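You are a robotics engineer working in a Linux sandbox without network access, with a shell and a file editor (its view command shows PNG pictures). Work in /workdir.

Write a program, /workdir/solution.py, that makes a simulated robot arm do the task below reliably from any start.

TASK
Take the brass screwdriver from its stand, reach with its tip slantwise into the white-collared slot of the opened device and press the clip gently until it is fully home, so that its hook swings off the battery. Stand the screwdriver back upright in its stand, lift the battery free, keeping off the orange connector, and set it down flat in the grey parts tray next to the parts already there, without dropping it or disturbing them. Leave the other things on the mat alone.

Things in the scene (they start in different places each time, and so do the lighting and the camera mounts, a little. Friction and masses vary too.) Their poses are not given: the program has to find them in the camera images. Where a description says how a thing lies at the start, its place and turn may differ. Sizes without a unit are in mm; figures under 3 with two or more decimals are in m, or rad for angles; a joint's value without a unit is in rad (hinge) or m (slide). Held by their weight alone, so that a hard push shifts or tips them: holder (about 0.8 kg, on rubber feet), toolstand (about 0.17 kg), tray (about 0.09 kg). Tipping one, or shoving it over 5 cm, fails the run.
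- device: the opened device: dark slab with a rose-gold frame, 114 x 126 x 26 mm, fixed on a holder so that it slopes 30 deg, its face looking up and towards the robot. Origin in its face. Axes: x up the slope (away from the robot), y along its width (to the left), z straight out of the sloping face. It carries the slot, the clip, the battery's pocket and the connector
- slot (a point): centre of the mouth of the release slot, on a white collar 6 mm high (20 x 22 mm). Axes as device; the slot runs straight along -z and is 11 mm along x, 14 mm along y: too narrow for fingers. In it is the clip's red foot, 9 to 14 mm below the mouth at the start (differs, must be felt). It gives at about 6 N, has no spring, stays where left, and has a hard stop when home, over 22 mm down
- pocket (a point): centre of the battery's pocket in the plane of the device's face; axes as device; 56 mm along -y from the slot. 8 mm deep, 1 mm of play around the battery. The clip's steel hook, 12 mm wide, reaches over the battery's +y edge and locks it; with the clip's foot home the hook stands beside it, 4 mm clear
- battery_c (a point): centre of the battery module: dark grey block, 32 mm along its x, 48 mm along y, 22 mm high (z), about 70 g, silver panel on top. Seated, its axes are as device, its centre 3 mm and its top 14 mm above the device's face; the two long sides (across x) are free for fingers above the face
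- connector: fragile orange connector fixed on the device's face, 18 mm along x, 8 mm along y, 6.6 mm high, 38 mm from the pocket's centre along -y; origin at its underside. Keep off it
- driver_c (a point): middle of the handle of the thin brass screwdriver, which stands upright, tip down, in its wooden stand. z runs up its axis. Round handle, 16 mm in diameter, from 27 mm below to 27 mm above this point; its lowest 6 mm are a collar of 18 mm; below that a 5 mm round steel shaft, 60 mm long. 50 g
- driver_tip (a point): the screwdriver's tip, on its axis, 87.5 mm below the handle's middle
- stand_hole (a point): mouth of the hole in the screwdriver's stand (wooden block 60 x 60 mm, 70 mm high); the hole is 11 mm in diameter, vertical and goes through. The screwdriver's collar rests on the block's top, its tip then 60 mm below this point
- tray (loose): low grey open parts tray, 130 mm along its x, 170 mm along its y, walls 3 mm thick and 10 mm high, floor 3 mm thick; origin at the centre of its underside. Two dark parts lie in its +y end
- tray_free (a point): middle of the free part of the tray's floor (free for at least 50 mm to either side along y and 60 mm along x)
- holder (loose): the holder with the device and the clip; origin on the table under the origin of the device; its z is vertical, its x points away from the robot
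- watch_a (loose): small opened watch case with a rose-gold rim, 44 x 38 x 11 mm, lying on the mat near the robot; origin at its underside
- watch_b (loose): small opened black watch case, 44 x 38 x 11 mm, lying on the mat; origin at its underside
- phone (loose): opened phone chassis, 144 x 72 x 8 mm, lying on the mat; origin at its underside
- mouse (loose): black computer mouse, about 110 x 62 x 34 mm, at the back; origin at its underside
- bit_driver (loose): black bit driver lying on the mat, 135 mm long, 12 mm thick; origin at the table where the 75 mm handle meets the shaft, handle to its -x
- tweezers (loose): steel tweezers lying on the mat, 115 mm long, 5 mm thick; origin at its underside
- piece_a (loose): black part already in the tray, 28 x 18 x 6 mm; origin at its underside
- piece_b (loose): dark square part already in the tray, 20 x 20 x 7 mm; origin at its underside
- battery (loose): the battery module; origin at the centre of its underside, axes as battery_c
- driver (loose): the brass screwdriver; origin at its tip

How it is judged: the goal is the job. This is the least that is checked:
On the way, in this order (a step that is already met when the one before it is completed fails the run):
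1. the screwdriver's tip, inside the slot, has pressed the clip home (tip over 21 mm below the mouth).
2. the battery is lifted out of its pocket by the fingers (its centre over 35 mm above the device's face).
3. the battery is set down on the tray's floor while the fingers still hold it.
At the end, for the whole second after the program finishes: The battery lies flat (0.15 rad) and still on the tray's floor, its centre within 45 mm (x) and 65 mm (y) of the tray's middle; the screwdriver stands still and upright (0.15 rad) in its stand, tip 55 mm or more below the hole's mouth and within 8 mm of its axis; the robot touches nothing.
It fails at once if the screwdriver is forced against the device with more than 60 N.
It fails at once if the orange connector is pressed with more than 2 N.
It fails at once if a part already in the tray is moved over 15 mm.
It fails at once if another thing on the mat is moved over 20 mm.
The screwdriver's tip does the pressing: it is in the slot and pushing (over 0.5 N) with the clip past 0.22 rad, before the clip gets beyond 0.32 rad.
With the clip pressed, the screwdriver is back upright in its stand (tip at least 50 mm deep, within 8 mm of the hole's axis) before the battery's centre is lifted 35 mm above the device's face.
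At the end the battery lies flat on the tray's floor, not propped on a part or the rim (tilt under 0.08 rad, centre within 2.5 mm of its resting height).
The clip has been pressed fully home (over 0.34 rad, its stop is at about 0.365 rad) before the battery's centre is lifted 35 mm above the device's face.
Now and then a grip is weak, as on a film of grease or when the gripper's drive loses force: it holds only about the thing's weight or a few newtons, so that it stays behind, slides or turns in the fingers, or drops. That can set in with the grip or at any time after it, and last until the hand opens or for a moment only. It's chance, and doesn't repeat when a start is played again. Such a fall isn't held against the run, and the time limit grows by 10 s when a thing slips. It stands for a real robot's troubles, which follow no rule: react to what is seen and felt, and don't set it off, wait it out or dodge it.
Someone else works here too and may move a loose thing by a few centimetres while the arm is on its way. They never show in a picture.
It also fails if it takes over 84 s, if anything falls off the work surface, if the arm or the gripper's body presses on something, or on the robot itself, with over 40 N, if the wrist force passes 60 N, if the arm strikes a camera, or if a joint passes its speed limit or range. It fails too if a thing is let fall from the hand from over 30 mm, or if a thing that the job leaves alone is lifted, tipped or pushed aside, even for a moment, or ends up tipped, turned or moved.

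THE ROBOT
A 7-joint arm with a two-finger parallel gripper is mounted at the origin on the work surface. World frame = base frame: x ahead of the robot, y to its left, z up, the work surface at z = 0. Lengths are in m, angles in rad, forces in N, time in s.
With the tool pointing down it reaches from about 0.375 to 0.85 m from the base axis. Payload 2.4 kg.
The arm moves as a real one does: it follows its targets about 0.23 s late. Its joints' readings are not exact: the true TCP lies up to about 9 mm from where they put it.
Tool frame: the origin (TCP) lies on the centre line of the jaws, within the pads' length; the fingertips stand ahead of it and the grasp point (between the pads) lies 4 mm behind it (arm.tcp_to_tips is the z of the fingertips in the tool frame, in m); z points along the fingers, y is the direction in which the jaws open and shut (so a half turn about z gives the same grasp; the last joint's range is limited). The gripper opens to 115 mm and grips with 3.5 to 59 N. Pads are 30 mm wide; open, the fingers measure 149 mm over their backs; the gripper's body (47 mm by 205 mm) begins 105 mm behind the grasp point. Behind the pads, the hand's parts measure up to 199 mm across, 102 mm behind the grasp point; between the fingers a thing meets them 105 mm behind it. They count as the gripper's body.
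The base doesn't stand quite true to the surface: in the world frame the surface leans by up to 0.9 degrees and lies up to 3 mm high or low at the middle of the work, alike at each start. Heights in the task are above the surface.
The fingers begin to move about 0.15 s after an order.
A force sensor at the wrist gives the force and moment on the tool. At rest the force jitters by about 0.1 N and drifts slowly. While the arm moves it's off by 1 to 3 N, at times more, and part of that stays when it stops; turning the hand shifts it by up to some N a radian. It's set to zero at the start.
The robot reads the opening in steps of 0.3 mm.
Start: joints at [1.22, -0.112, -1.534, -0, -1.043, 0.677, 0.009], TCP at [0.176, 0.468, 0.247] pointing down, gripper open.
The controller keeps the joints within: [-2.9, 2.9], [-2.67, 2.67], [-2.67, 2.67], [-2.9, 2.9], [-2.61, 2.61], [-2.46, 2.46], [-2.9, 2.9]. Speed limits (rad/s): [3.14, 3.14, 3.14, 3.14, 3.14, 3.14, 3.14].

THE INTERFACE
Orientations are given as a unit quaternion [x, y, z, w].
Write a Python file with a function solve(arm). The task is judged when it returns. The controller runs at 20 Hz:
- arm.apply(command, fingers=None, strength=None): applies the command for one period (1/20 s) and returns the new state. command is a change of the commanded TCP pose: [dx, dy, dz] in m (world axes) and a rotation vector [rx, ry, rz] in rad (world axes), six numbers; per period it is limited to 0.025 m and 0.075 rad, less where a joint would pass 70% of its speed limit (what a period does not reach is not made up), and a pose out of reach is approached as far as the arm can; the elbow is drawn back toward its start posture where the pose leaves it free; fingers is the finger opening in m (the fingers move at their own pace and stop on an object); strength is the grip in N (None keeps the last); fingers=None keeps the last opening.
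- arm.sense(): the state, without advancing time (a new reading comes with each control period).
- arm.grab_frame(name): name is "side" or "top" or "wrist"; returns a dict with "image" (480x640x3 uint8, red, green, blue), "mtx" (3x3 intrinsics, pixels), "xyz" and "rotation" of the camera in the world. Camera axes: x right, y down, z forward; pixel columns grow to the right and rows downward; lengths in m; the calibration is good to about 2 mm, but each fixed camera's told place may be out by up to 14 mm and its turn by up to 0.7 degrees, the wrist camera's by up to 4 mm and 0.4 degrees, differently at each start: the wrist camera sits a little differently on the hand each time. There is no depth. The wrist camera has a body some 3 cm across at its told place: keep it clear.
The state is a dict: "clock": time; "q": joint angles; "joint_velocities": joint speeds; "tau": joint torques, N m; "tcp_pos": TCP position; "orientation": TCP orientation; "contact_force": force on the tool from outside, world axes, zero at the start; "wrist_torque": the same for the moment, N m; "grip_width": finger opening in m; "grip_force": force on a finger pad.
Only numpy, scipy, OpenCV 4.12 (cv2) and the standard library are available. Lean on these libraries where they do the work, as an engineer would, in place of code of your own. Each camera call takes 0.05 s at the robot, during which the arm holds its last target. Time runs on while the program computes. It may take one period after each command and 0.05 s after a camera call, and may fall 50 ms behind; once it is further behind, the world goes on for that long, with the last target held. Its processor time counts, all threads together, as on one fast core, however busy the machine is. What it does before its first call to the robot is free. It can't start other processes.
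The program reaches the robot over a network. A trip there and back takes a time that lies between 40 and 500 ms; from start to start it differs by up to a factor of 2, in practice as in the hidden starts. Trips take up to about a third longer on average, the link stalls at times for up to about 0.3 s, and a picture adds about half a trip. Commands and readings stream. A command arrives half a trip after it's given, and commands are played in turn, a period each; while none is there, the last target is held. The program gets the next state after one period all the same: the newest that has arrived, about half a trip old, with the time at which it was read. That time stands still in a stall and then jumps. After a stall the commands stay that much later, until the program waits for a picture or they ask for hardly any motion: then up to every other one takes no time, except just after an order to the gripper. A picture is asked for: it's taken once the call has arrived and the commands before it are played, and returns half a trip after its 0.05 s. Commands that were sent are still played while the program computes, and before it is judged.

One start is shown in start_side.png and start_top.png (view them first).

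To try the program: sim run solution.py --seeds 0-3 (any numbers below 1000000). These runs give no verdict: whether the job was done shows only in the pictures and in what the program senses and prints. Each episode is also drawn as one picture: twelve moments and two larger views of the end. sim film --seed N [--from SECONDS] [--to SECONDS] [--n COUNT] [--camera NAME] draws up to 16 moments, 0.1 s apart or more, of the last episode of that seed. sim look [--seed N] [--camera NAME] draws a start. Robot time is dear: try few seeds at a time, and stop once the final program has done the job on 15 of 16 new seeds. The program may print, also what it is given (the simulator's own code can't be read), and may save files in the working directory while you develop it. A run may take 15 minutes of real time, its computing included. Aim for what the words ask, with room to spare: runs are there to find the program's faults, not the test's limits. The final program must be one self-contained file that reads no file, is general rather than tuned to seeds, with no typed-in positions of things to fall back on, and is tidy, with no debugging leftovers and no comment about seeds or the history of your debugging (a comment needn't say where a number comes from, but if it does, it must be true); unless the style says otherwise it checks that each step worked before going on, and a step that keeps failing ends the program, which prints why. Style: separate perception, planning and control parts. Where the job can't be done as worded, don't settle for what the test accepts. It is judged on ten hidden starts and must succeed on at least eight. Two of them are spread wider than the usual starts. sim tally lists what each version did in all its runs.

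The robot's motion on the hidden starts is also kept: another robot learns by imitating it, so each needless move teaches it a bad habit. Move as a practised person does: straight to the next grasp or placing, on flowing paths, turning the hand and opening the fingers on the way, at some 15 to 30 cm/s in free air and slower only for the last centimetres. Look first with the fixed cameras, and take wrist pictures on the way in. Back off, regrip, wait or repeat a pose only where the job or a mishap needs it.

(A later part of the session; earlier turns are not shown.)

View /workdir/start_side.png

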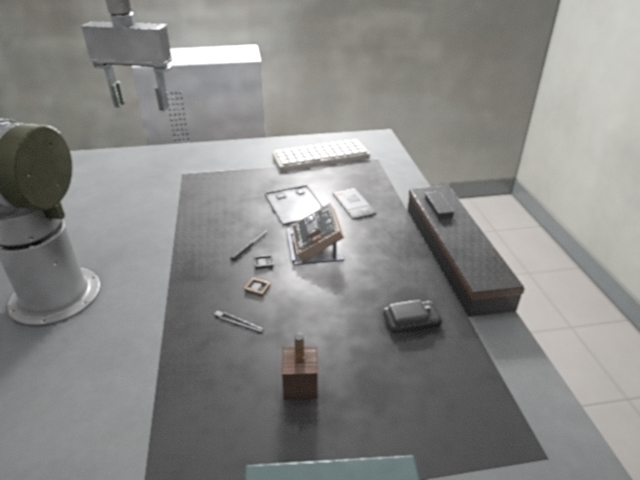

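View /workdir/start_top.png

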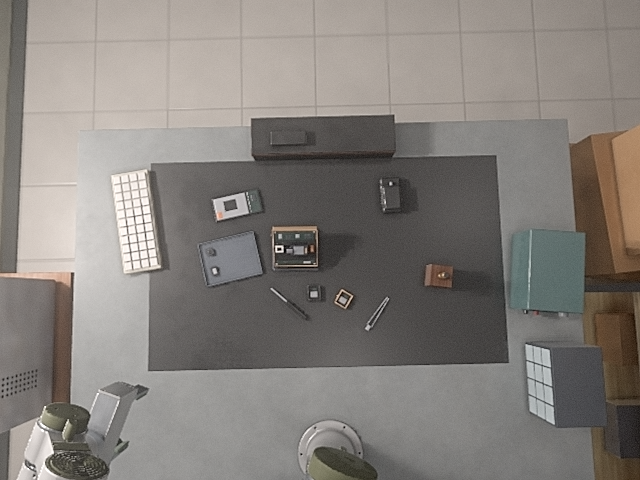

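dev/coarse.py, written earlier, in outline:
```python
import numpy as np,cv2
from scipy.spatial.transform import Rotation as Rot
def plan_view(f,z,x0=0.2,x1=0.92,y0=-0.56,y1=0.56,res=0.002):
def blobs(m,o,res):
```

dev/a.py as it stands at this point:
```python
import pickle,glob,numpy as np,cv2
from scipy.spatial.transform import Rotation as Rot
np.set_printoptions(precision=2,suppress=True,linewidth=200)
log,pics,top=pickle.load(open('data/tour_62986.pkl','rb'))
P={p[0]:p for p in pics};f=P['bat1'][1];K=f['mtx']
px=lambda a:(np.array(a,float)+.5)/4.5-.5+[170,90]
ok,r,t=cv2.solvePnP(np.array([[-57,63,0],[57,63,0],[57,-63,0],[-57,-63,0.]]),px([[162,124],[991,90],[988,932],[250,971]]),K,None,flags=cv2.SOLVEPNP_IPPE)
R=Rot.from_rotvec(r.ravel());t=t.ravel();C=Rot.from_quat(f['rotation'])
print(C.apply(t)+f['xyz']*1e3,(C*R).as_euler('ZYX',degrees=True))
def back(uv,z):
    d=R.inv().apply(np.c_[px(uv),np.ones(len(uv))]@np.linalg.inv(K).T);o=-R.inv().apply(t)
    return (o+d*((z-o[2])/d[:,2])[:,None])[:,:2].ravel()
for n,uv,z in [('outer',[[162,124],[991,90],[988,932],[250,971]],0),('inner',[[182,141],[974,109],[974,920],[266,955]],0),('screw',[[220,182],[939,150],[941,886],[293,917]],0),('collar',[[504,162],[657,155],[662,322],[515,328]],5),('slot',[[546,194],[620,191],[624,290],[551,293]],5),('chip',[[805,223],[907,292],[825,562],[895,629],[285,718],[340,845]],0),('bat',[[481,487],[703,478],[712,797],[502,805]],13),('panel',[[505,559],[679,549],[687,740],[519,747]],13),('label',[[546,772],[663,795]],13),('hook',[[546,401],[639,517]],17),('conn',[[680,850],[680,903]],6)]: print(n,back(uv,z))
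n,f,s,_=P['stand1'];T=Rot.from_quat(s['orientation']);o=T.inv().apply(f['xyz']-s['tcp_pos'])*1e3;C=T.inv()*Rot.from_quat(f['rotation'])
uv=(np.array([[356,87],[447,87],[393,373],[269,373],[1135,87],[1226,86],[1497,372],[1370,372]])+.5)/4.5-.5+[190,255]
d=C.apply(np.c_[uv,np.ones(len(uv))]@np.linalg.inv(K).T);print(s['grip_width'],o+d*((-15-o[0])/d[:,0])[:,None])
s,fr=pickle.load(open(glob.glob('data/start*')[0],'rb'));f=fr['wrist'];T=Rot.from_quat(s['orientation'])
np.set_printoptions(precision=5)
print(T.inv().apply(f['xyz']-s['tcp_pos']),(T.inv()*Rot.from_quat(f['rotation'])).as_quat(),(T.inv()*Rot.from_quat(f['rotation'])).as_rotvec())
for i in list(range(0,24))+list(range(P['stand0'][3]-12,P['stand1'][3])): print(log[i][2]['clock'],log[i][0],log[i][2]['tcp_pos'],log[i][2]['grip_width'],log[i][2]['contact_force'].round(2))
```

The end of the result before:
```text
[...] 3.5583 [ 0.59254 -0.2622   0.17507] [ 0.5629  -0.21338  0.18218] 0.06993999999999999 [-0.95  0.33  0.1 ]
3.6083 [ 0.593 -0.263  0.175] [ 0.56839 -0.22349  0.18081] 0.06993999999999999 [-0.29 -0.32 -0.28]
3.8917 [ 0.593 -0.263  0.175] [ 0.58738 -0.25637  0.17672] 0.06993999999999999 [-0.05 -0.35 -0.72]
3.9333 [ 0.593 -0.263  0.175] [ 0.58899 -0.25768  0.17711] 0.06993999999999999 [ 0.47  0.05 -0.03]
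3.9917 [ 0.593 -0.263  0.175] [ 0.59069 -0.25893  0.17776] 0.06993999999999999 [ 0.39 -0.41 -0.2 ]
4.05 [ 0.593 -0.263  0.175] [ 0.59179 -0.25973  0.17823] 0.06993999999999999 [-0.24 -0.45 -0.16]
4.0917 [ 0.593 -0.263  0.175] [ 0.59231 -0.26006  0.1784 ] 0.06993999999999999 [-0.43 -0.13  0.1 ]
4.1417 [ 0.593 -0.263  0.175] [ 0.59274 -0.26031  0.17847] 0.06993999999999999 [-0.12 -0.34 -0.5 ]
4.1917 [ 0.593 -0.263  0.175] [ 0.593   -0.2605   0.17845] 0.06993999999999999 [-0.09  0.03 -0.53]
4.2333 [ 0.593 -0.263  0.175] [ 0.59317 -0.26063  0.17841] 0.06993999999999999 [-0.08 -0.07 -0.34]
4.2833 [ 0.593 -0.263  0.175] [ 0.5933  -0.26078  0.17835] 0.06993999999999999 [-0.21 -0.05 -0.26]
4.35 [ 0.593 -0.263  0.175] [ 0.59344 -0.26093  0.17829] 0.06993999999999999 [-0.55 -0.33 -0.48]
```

```bash
cd /workdir; cat > dev/p0_head.py <<'E'
"""Release the battery clip with the screwdriver, then move the battery to the parts tray.

Perception  finds things roughly in the top camera and fits edge models to wrist pictures.
Planning    turns the poses found into hand poses and smooth, timed paths.
Control     streams the paths to the arm and watches force and grip.
Job         runs the steps in order, checks each one and repeats what has failed.

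Lengths are in m, angles in rad, forces in N.
"""
from collections import namedtuple
from itertools import product

import cv2
import numpy as np
from scipy.optimize import least_squares
from scipy.spatial.transform import RigidTransform, Rotation

cv2.setNumThreads(1)

MM = 1e-3
UP = np.array([0.0, 0.0, 1.0])


def pose(position=(0, 0, 0), rotation=None):
    return RigidTransform.from_components(position, Rotation.identity() if rotation is None else rotation)


def shifted(frame, offset):
    """The frame moved by an offset in world axes."""
    return pose(offset) * frame


def about_z(angle):
    return Rotation.from_rotvec(angle * UP)


def axis(frame, index):
    return frame.as_matrix()[:3, index]


def yaw_of(frame):
    x = axis(frame, 0)
    return np.arctan2(x[1], x[0])


def box(x, y, z):
    """Corners of a box, from its three ranges in mm."""
    return np.array(list(product(x, y, z))) * MM


# The robot.
PERIOD = 0.05
START_TARGET = np.array([0.176, 0.468, 0.247])
FINGERTIPS = 8 * MM
TOLD_MOUNT = pose([-0.08065, 0.02032, -0.18372], Rotation.from_rotvec([-0.20414, 0.20387, -1.55973]))

# The things.
SLOPE = Rotation.from_euler("y", -30, degrees=True)
DEVICE_HEIGHT = 52 * MM
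SLOT = pose([0, 45 * MM, 6 * MM])
SEATED_BATTERY = pose([0, -11 * MM, 3 * MM])
STAND_HEIGHT = 70 * MM
STAND_BOX = box((-30, 30), (-30, 30), (-70, 0))
TRAY_BOX = box((-65, 65), (-85, 85), (0, 10))
TRAY_FREE = pose([0, -22 * MM, 3 * MM])
BATTERY_BOX = box((-16, 16), (-24, 24), (-11, 11))
SHAFT = 60.5 * MM
HANDLE = 54 * MM


class Failure(Exception):
    """The job cannot go on."""


E
cat > dev/p1_core.py <<'E'
# ======================================================================================
# Perception
# ======================================================================================

# Colour channels, as weights of red, green and blue.
BRIGHT = (0.3, 0.59, 0.11)
RED = (1.0, -1.0, 0.0)
BLUE = (-1.0, 0.0, 1.0)
YELLOW = (0.0, 1.0, -1.0)
PALE_GREEN = (-0.5, 2.0, -1.2)

Fit = namedtuple("Fit", "pose support")


def sample(image, pixels):
    """Bilinear samples of an image at pixels of shape (rows, columns, 2)."""
    return cv2.remap(image, pixels.astype(np.float32), None, cv2.INTER_LINEAR)


class View:
    """A picture with its camera pose and a mask of the pixels that the hand leaves clear."""

    def __init__(self, frame, camera=None):
        self.image = frame["image"].astype(np.float32)
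        self.mtx = np.asarray(frame["mtx"])
        self.camera = told_pose(frame) if camera is None else camera
        self.matrix = self.mtx @ self.camera.inv().as_matrix()[:3]
        self.clear = np.zeros(self.image.shape[:2], np.float32)
        self.clear[4:-4, 4:-4] = 1

    def project(self, points):
        h = points @ self.matrix[:, :3].T + self.matrix[:, 3]
        return h[..., :2] / h[..., 2:]

    def channel(self, weights):
        return cv2.transform(self.image, np.array([weights], np.float32))

    def hide(self, corners):
        hull = cv2.convexHull(np.int32(np.round(self.project(corners))))
        cv2.fillConvexPoly(self.clear, hull, 0)

    def sees(self, pixels):
        return sample(self.clear, pixels[None])[0] > 0.99

    def edge_normals(self, edges, frame):
        """Pixels of a model's edge points, and the unit normals that point inside."""
        pixels = self.project(frame.apply(edges[:, 0]))
        along = self.project(frame.apply(edges[:, 1])) - pixels
        along /= np.linalg.norm(along, axis=1, keepdims=True)
        return pixels, np.column_stack([along[:, 1], -along[:, 0]])


def told_pose(frame):
    return pose(frame["xyz"], Rotation.from_quat(frame["rotation"]))


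def outline(corners, spacing=2 * MM, closed=True):
    """Edge model of a polygon that runs anticlockwise around the more strongly coloured side.

    Each row holds a point on the edge and a second point just ahead of it.
    """
    rows = []
    ends = np.roll(corners, -1, axis=0) if closed else corners[1:]
    for a, b in zip(corners, ends):
        count = max(1, round(np.linalg.norm(b - a) / spacing))
        points = a + np.outer((np.arange(count) + 1) / (count + 1), b - a)
        rows.append(np.stack([points, points + 0.01 * (b - a)], axis=1))
    return np.concatenate(rows)


def rectangle(x, y, z):
    """Anticlockwise corners of a level rectangle, from its ranges and height in mm."""
    return np.array([(x[0], y[0], z), (x[1], y[0], z), (x[1], y[1], z), (x[0], y[1], z)]) * MM


def circle(centre, radius, count=12):
    """Anticlockwise points of a level circle, from its centre and radius in mm."""
    a = np.linspace(0, 2 * np.pi, count, endpoint=False)
    return (np.array(centre) + radius * np.column_stack([np.cos(a), np.sin(a), 0 * a])) * MM


def silhouette(view, corners, frame, spacing=2 * MM):
    """Edge model of the outline of a convex body as the view shows it."""
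    pixels = np.float32(view.project(frame.apply(corners)))
    return outline(corners[cv2.convexHull(pixels, clockwise=True, returnPoints=False).ravel()], spacing)


def search(view, colour, edges, guess, contrast, reach=60 * MM, step=4 * MM, turns=(0,)):
    """Slide and turn an edge model over the table and return the pose where it matches best."""
    distance = np.linalg.norm(guess.translation - view.camera.translation)
    blur = 0.45 * step * view.mtx[0, 0] / distance
    image = cv2.GaussianBlur(view.channel(colour), (0, 0), blur)
    gx, gy = (cv2.Sobel(image, cv2.CV_32F, i, 1 - i, scale=blur / 3) for i in (1, 0))
    gain = view.clear / (cv2.magnitude(gx, gy) + contrast)
    gradient = cv2.merge([gx * gain, gy * gain])
    steps = np.arange(-reach, reach + step / 2, step)
    offsets = np.array(list(product(steps, steps, [0])))
    moves = np.float32(view.matrix[:, :3] @ offsets.T)[:, :, None]
    best_score, best = -np.inf, guess
    for turn in turns:
        frame = pose(guess.translation, about_z(turn) * guess.rotation)
        _, normals = view.edge_normals(edges, frame)
        points = view.matrix[:, :3] @ frame.apply(edges[:, 0]).T + view.matrix[:, 3:]
        u, v, w = np.float32(points)[:, None] + moves
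        seen = cv2.remap(gradient, u / w, v / w, cv2.INTER_NEAREST)
        scores = seen.reshape(len(offsets), -1) @ np.float32(normals).ravel()
        if scores.max() > best_score:
            best_score, best = scores.max(), shifted(frame, offsets[scores.argmax()])
    return best


def find_edges(image, pixels, normals, radius):
    """Offset and height of the best rising edge along each normal, near edges being preferred."""
    offsets = np.arange(-radius - 1.5, radius + 1.6, 0.5)
    profile = sample(image, pixels[:, None] + offsets[None, :, None] * normals[:, None])
    rise, offsets = profile[:, 4:] - profile[:, :-4], offsets[2:-2]
    peak = (rise[:, 1:-1] >= rise[:, :-2]) & (rise[:, 1:-1] >= rise[:, 2:])
    index = (rise[:, 1:-1] * peak / (1 + (offsets[1:-1] / radius) ** 2)).argmax(axis=1)
    rows = np.arange(len(pixels))
    a, b, c = (rise[rows, index + i] for i in range(3))
    return offsets[index + 1] + 0.25 * (c - a) / np.maximum(2 * b - a - c, 1e-6), b * peak[rows, index]


def fit(view, colour, edges, guess, contrast, spread, radii=(6, 3, 2)):
    """Refine the pose of an edge model.

    spread says how far the guess may be out: three shifts and three turns, in world axes.
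    The support is the share of the visible model that lies on edges in the picture.
    """
    image = cv2.GaussianBlur(view.channel(colour), (0, 0), 0.7)
    arms = guess.rotation.apply(edges[:, 0])

    def moved(x):
        d = x[:6] * spread
        return pose(guess.translation + d[:3], Rotation.from_rotvec(d[3:]) * guess.rotation)

    def misses(x, arms, found, normals):
        d = x[:6] * spread
        pixels = view.project(arms @ cv2.Rodrigues(d[3:])[0].T + guess.translation + d[:3])
        bloom = 0.3 * x[6]
        return ((pixels - found) * normals).sum(axis=1) - bloom

    x, support = np.zeros(7), 0.0
    for radius in radii:
        pixels, normals = view.edge_normals(edges, moved(x))
        offsets, heights = find_edges(image, pixels, normals, radius)
        visible = view.sees(pixels)
        use = visible & (heights > contrast)
        if use.sum() < max(8, len(edges) / 5):
            return Fit(guess, 0.0)
        data = arms[use], (pixels + offsets[:, None] * normals)[use], normals[use]
        scale = radius / 5

        def residuals(x):
            r = misses(x, *data) / scale
            return np.concatenate([np.sign(r) * np.sqrt(np.log1p(r * r)), x])

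        x = least_squares(residuals, x, method="lm", ftol=1e-3).x
        support = (np.abs(misses(x, *data)) < 1.0).sum() / visible.sum()
    return Fit(moved(x), support)


def pad_edges(opening):
    """Edge model, in the tool frame, of the pads' sides that face the camera."""
    inner = opening / 2 / MM
    sides = [[(-15, a, -55), (-15, a, 5), (-15, b, 5), (-15, b, -55)]
             for a, b in ((inner, inner + 8.8), (-inner - 8.8, -inner))]
    return np.concatenate([outline(np.array(side) * MM, 1.2 * MM) for side in sides])


def calibrate_mount(frame, opening):
    """The wrist camera's true pose on the hand, from where the pads show in its picture."""
    edges = TOLD_MOUNT.inv().apply(pad_edges(opening).reshape(-1, 3)).reshape(-1, 2, 3)
    spread = np.array([2.5 * MM] * 3 + [0.004] * 3)
    result = fit(View(frame, pose()), PALE_GREEN, edges, pose(), 6, spread, radii=(12, 8, 4, 2))
    return Fit(TOLD_MOUNT * result.pose.inv(), result.support)


DEVICE_EDGES = np.concatenate(
    [outline(rectangle((-54.8, 54.8), (-60.8, 60.8), 1)[::-1], 8 * MM),
     outline(rectangle((-10, 10), (34, 56), 6)),
     outline(rectangle((-5.5, 5.5), (38, 52), 6)[::-1]),
     outline(rectangle((31, 45), (36, 46), 1.5), 3 * MM),
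     outline(rectangle((33, 43), (-13, -3), 1.5), 3 * MM),
     outline(rectangle((-48, -42), (-43, -23), 1.5), 3 * MM)]
    + [outline(circle((x, y, 1), 2.5)) for x in (-50, 50) for y in (-55, 55)])


def locate_device(view, guess):
    rough = search(view, BRIGHT, DEVICE_EDGES[::2], guess, 40, step=3 * MM, turns=np.linspace(-0.3, 0.3, 9))
    return fit(view, BRIGHT, DEVICE_EDGES, rough, 15, np.array([0.01, 0.01, 0.008, 0.012, 0.012, 0.1]))


def locate_box(view, colour, corners, guess, spacing):
    rough = search(view, colour, silhouette(view, corners, guess, 3 * spacing), guess, 8,
                   step=5 * MM, turns=np.linspace(-0.72, 0.72, 13))
    spread = np.array([0.01, 0.01, 0.005, 0.006, 0.006, 0.2])
    for radii in ((10, 6), (4, 2.5)):
        start = pose([*rough.translation[:2], guess.translation[2]], about_z(yaw_of(rough)))
        rough, support = fit(view, colour, silhouette(view, corners, start, spacing), start, 2.5, spread, radii)
    return Fit(rough, support)


E
cat > dev/t1.py <<'E'
exec(open('dev/p0_head.py').read()+open('dev/p1_core.py').read())
import pickle,glob,time,sys
sys.path.insert(0,'dev');from coarse import coarse
np.set_printoptions(precision=2,suppress=True,linewidth=200)
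def draw(im,v,e,P,c):
    for p in v.project(P.apply(e[:,0])): cv2.circle(im,tuple(np.int32(np.round((p+.5)*2-.5))),1,c,-1)
def show(r): return f"{r.pose.translation*1e3} {r.pose.rotation.as_euler('ZYX',degrees=True)} {r.support:.2f}"
ims=[]
for fn in sorted(glob.glob('data/tour*')):
    log,pics,top=pickle.load(open(fn,'rb'));dev,st,tr=coarse(top);print(fn,dev,st[:2],tr[:2])
    M=None
    for n,f,s,i in pics:
        t=time.process_time();m=calibrate_mount(f,s['grip_width']);t1=time.process_time()-t
        if M is None:M=m.pose
        hand=told_pose(f)*TOLD_MOUNT.inv();v=View(f,hand*M);w=s['grip_width']*500
        for k in (1,-1): v.hide(hand.apply(box((-17,17),(k*(w-1),k*(w+19)),(-105,10))))
        t=time.process_time()
        if n[:2]=='st': r=locate_box(v,RED,STAND_BOX,pose([*st[:2],.07]),2*MM);e=silhouette(v,STAND_BOX,r.pose)
        elif n[:2]=='tr': r=locate_box(v,BLUE,TRAY_BOX,pose([*tr[:2],0],about_z(np.radians(tr[4]))),4*MM);e=silhouette(v,TRAY_BOX,r.pose)
        else: r=locate_device(v,pose([*dev[:2],.052],about_z(np.radians(dev[2]))*SLOPE));e=DEVICE_EDGES
        print(n,'mount',(m.pose.translation-TOLD_MOUNT.translation)*1e3,'tcp',(TOLD_MOUNT*m.pose.inv()).translation*1e3,round(m.support,2),'|',show(r),round(t1,3),round(time.process_time()-t,3))
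        if n[-1]=='0':
            im=cv2.resize(f['image'][...,::-1],None,fx=2,fy=2);draw(im,v,e,r.pose,(0,0,255));draw(im,v,pad_edges(s['grip_width']),hand,(255,0,0));ims.append(im[100:760,400:1080])
cv2.imwrite('pics/a.png',np.vstack([np.hstack(ims[i:i+4]) for i in (0,4)]))
A=[]
for fn in sorted(glob.glob('data/start*')):
    s,fr=pickle.load(open(fn,'rb'));m=calibrate_mount(fr['wrist'],s['grip_width']);A.append([*(TOLD_MOUNT*m.pose.inv()).translation*1e3,m.support,int(abs(fr['top']['xyz'].sum())*1e7)%10**6])
A=np.array(A);print(A,A.mean(0),A.std(0))
E
OMP_NUM_THREADS=1 python3 dev/t1.py
```

View /workdir/pics/a.png

```text
data/tour_114529.pkl [  0.55  -0.05 -15.     0.62] [ 0.47 -0.34] [0.44 0.18]
stand0 mount [-4.4   1.09 -2.49] tcp [ 4.14 -1.67  2.54] 0.92 | [ 447.03 -345.22   64.73] [-16.45   1.29   0.15] 0.95 0.017 0.034
stand1 mount [-4.83  1.1  -2.47] tcp [ 4.03 -1.68  2.77] 0.92 | [ 446.99 -344.82   63.81] [-16.33   1.33   0.25] 0.96 0.017 0.034
slot0 mount [-7.4   2.42 -4.37] tcp [ 4.78 -2.08  5.62] 0.93 | [522.65 -52.37  50.07] [-14.39 -29.28  -0.36] 0.96 0.016 0.034
slot1 mount [-7.48  2.52 -4.52] tcp [ 4.78 -2.09  5.81] 0.93 | [523.03 -53.6   50.24] [-14.36 -29.28  -0.55] 0.89 0.015 0.032
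bat0 mount [-4.93  1.62 -3.26] tcp [ 4.31 -1.9   3.51] 0.87 | [523.19 -52.51  48.99] [-14.34 -29.14  -0.41] 0.97 0.014 0.029
bat1 mount [-4.99  1.31 -2.56] tcp [ 4.03 -1.83  2.94] 0.92 | [523.2  -51.61  49.13] [-14.38 -28.93  -0.23] 0.99 0.018 0.034
tray0 mount [-4.61  1.39 -5.18] tcp [ 4.49 -1.93  5.17] 0.94 | [421.89 169.53  -2.95] [ 4.88  0.5  -0.25] 0.98 0.016 0.03
tray1 mount [-4.74  1.14 -5.15] tcp [ 4.49 -1.99  5.16] 0.94 | [422.09 168.99  -2.82] [ 4.86  0.41 -0.29] 0.95 0.017 0.027
data/tour_62986.pkl [ 0.52 -0.09  0.    0.59] [ 0.59 -0.26] [0.49 0.33]
stand0 mount [-0.76  1.65 -1.34] tcp [ 0.76 -1.1   1.4 ] 0.94 | [ 585.84 -260.36   61.99] [0.86 1.4  0.29] 0.97 0.017 0.029
stand1 mount [-0.66  1.64 -1.43] tcp [ 0.78 -1.1   1.44] 0.94 | [ 585.89 -260.6    60.19] [0.77 1.55 0.45] 1.00 0.016 0.033
slot0 mount [-2.39  2.44 -4.11] tcp [ 1.8  -1.37  4.5 ] 0.92 | [503.9  -75.76  49.36] [  2.71 -28.85  -0.04] 1.00 0.015 0.034
slot1 mount [-3.76  2.71 -2.15] tcp [ 1.51 -1.32  3.32] 0.96 | [504.15 -76.14  49.  ] [  2.75 -28.99  -0.08] 0.96 0.016 0.034
bat0 mount [-1.19  2.69 -1.07] tcp [ 1.01 -1.28  1.32] 0.86 | [504.77 -74.48  48.84] [  2.74 -28.66   0.21] 1.00 0.014 0.033
bat1 mount [-1.09  2.23 -1.05] tcp [ 0.81 -1.18  1.3 ] 0.89 | [504.89 -74.01  49.06] [  2.75 -28.69   0.49] 1.00 0.017 0.036
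tray0 mount [-0.7   1.48 -3.04] tcp [ 1.15 -1.24  2.87] 0.94 | [482.29 333.61  -3.26] [18.23  0.58 -0.33] 1.00 0.017 0.033
tray1 mount [-0.75  1.41 -3.08] tcp [ 1.17 -1.25  2.91] 0.94 | [482.56 333.6   -2.73] [18.24  0.5  -0.39] 0.97 0.017 0.029
data/tour_643536.pkl [  0.51   0.32 -15.     1.  ] [ 0.5  -0.39] [0.51 0.35]
stand0 mount [-3.98  2.89 -0.98] tcp [ 3.   -2.01  1.54] 0.81 | [ 487.07 -406.17   62.93] [-22.61   1.03   0.19] 0.86 0.016 0.029
stand1 mount [-3.94  2.84 -1.03] tcp [ 3.01 -2.02  1.55] 0.81 | [ 486.86 -405.39   63.18] [-22.91   1.26  -0.35] 0.97 0.015 0.029
slot0 mount [-4.92  3.74 -5.9 ] tcp [ 4.59 -2.56  6.19] 0.94 | [504.32 357.8   59.7 ] [-12.   -30.03  -0.19] 0.17 0.012 0.034
slot1 mount [-5.09  3.81 -6.34] tcp [ 4.74 -2.61  6.64] 0.94 | [459.01 372.66  56.34] [-11.63 -30.15  -0.19] 0.18 0.016 0.035
bat0 mount [-3.51  3.02 -3.57] tcp [ 3.63 -2.29  3.61] 0.93 | [500.71 356.28  58.77] [-14.64 -29.96   0.03] 0.15 0.015 0.034
bat1 mount [-3.15  2.96 -2.72] tcp [ 3.31 -2.19  2.74] 0.93 | [500.97 353.9   54.72] [-16.08 -30.15   0.37] 0.17 0.015 0.042
tray0 mount [-3.25  2.54 -3.1 ] tcp [ 3.38 -2.16  3.08] 0.72 | [490.52 339.17  -3.14] [-13.21   0.57  -0.84] 1.00 0.017 0.036
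tray1 mount [-3.08  2.55 -1.94] tcp [ 2.78 -2.02  2.13] 0.7 | [490.25 339.53  -3.09] [-13.13   0.63  -0.85] 0.99 0.017 0.029
data/tour_656809.pkl [ 0.67  0.12 15.    0.57] [0.41 0.3 ] [ 0.59 -0.29]
stand0 mount [-2.59 -1.58 -1.53] tcp [2.54 1.6  1.56] 0.69 | [423.01 276.3   63.66] [1.46 1.02 0.01] 0.61 0.012 0.03
stand1 mount [-2.14 -1.74 -1.43] tcp [2.57 1.56 1.22] 0.76 | [422.49 276.77  64.15] [1.76 0.38 0.02] 0.67 0.012 0.031
slot0 mount [-1.93 -1.3  -0.08] tcp [1.75 2.16 0.25] 0.81 | [675.74  95.58  47.04] [ 15.31 -29.23  -0.36] 1.00 0.018 0.034
slot1 mount [-1.72 -1.67  0.31] tcp [ 1.59  2.19 -0.2 ] 0.69 | [675.72  96.07  46.68] [ 15.31 -28.95  -0.26] 1.00 0.015 0.037
bat0 mount [-2.4  -1.62 -0.87] tcp [2.2  2.15 1.01] 0.43 | [675.67  97.72  46.81] [ 15.28 -28.81   0.09] 1.00 0.018 0.037
bat1 mount [-2.51 -1.37 -2.73] tcp [3.36 1.93 2.4 ] 0.45 | [675.67  98.11  46.85] [ 15.31 -28.92   0.12] 1.00 0.016 0.039
tray0 mount [-2.98 -0.57 -5.08] tcp [2.66 0.78 5.24] 0.85 | [ 596.88 -314.65   -7.66] [-1.94  0.25  0.5 ] 0.98 0.015 0.029
tray1 mount [-2.86 -0.6  -5.02] tcp [2.65 0.81 5.13] 0.86 | [ 596.94 -314.02   -6.87] [-1.97  0.11  0.09] 1.00 0.015 0.03
[[     1.07     -3.67      2.58      0.81 142537.  ]
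 [    -0.29     -1.34      0.78      0.92 149381.  ]
 [     3.51      1.96      4.17      0.86  16754.  ]
 [     2.64     -1.04     -1.21      0.77  24253.  ]
 [     1.03     -1.27      2.01      0.93 311518.  ]
 [     1.6       0.31      1.6       0.75 328111.  ]
 [     2.12     -0.79      4.67      0.64 334071.  ]
 [     2.75     -2.22      1.55      0.81  51230.  ]
 [     0.1      -1.31      5.84      0.95 539370.  ]
 [     3.49     -1.05      0.24      0.69 560246.  ]
 [     2.53      0.68      1.54      0.76  58852.  ]
 [    -0.86     -0.07      0.11      0.73  68459.  ]
 [     3.4      -2.26     -0.26      0.91 707958.  ]
 [     4.16     -2.53      4.17      0.9  753500.  ]
 [    -1.6      -2.24      4.71      0.71 787427.  ]
 [    -0.12     -1.34     -0.81      0.67 838134.  ]
 [     1.2      -1.87     -0.12      0.53 862526.  ]
 [     3.58      0.27      4.54      0.66 656809.  ]
 [     3.68     -1.68      1.31      0.75 643536.  ]
 [     0.84     -1.19      1.62      0.94  62986.  ]
 [     3.88     -1.97      3.28      0.96 114529.  ]
 [     0.69      2.02     -1.13      0.66 932073.  ]
 [     0.7      -3.18      1.56      0.91 949253.  ]
 [     1.9       1.03      1.21      0.89 999496.  ]] [     1.75     -1.03      1.83      0.8  453875.38] [     1.6       1.45      1.98      0.12 341454.49]
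```

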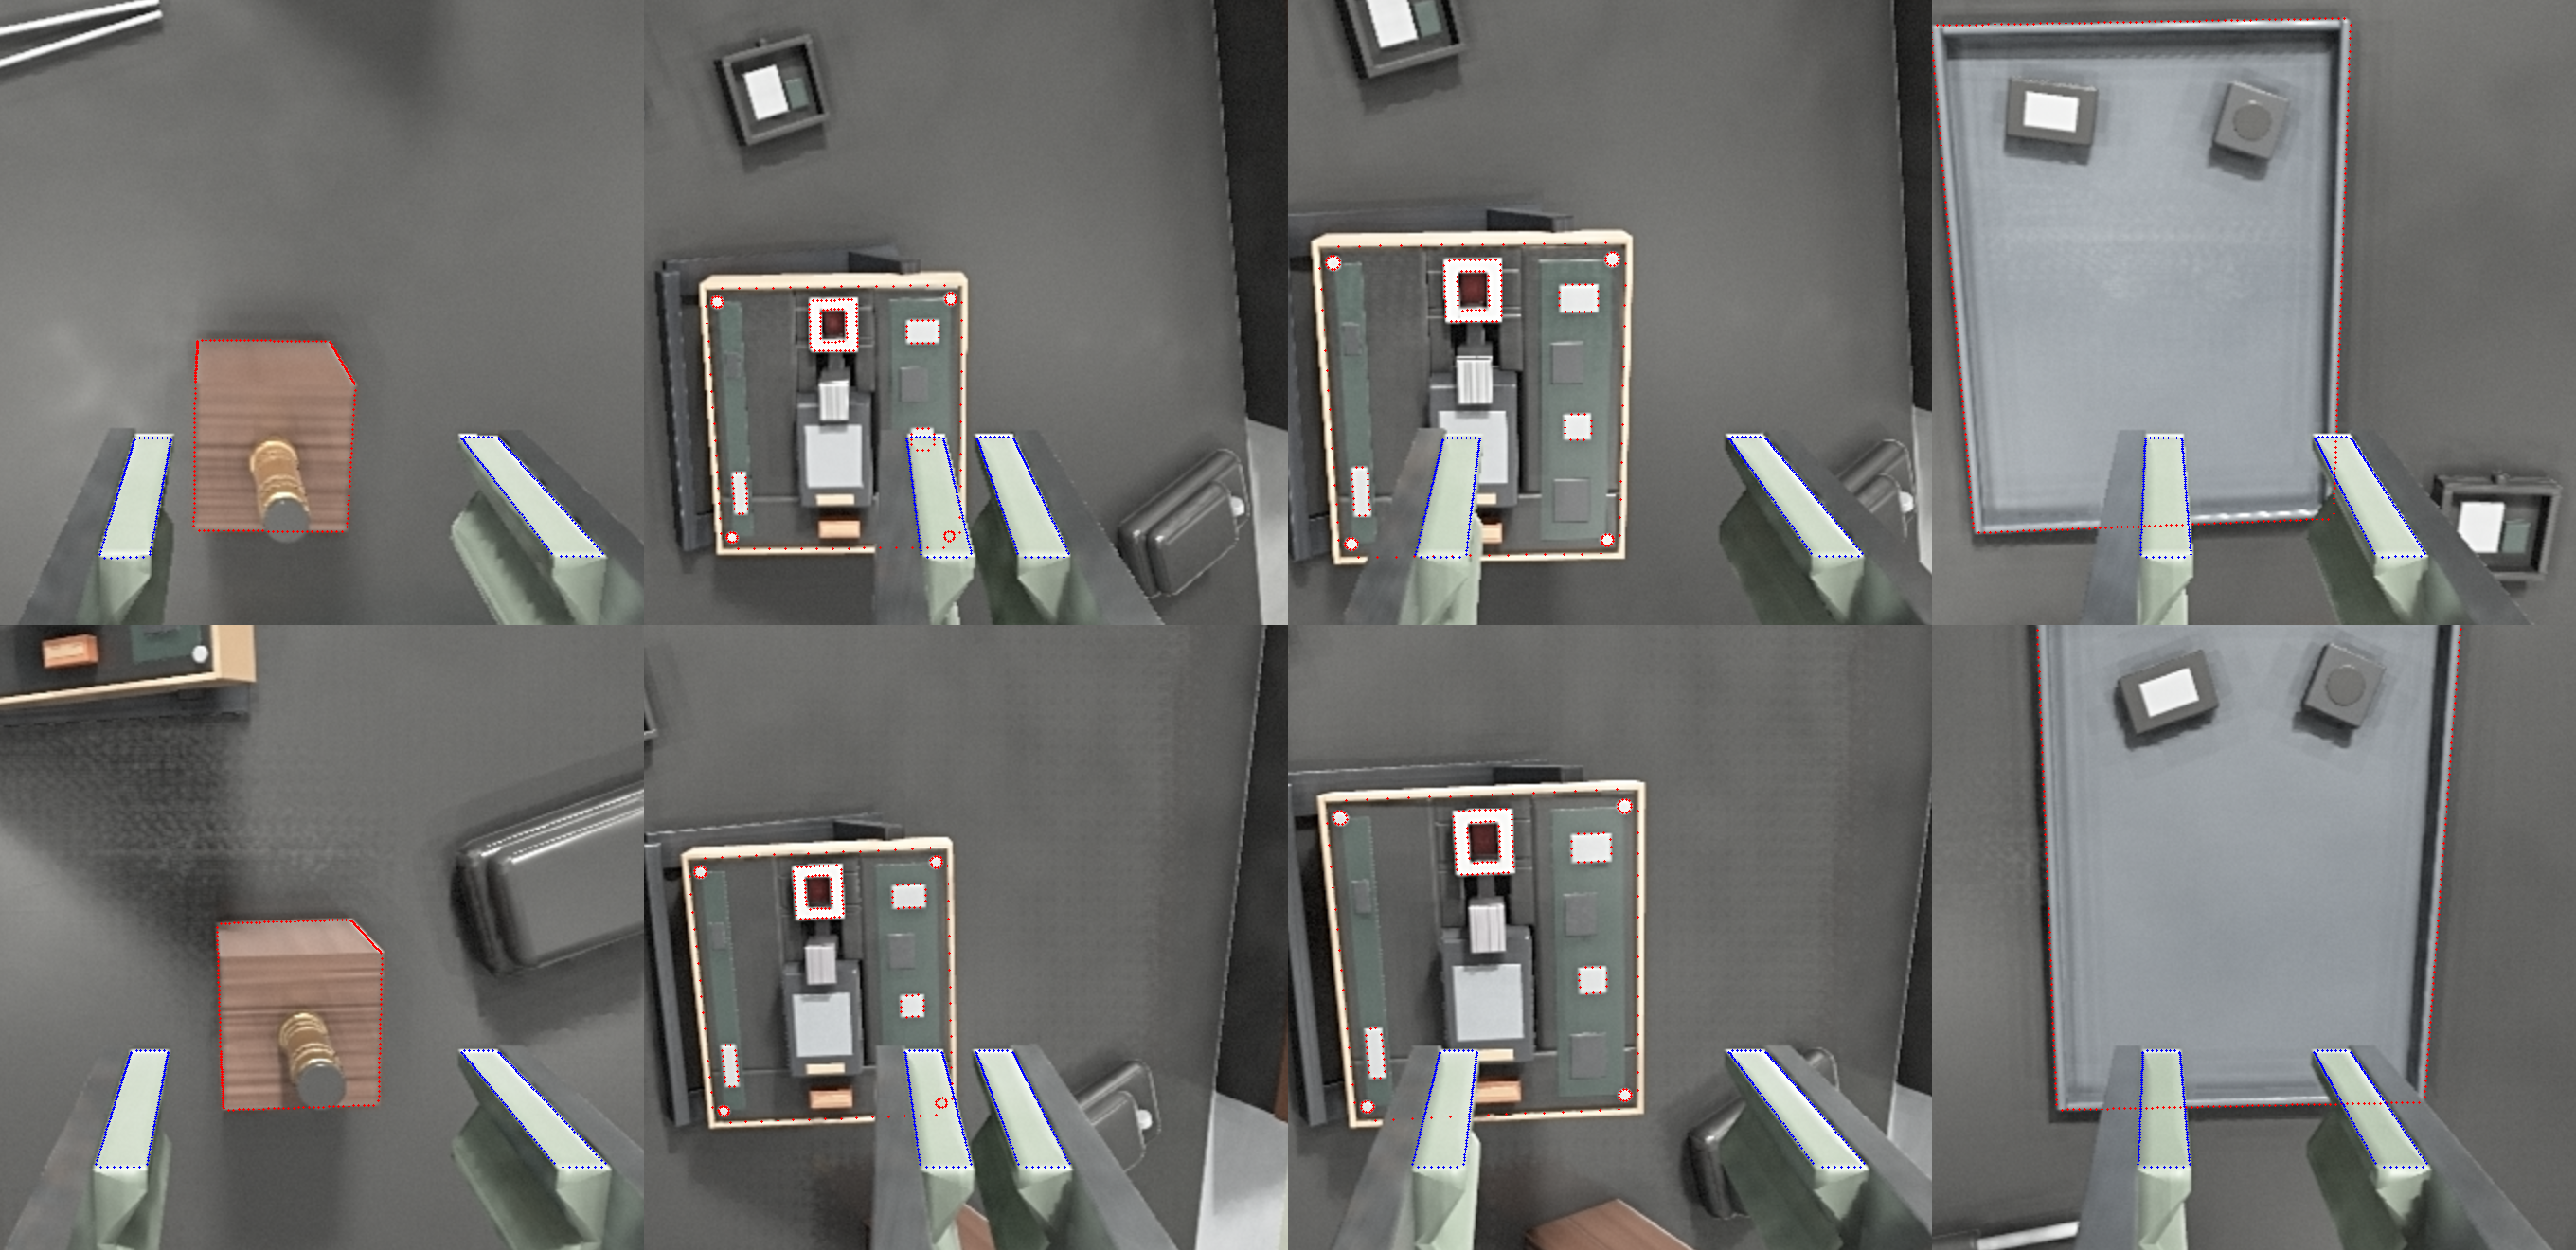

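```bash
cd /workdir; cat > dev/a.py <<'E'
import pickle,glob,numpy as np,cv2
rows=[]
for k,n in (('656809','stand0'),('656809','bat0'),('643536','stand0')):
    log,pics,top=pickle.load(open(f'data/tour_{k}.pkl','rb'))
    P={p[0]:p[1] for p in pics};im=P[n]['image'][170:480,190:600];f=im.astype(float)
    g=np.uint8(np.clip((f[...,1]-.5*f[...,0]-.5*f[...,2])*7+100,0,255))
    rows.append(cv2.resize(np.hstack([im[...,::-1],cv2.merge([g]*3)]),None,fx=2.2,fy=2.2,interpolation=cv2.INTER_CUBIC))
cv2.imwrite('pics/a.png',np.vstack(rows))
E
python3 dev/a.py
```

View /workdir/pics/a.png

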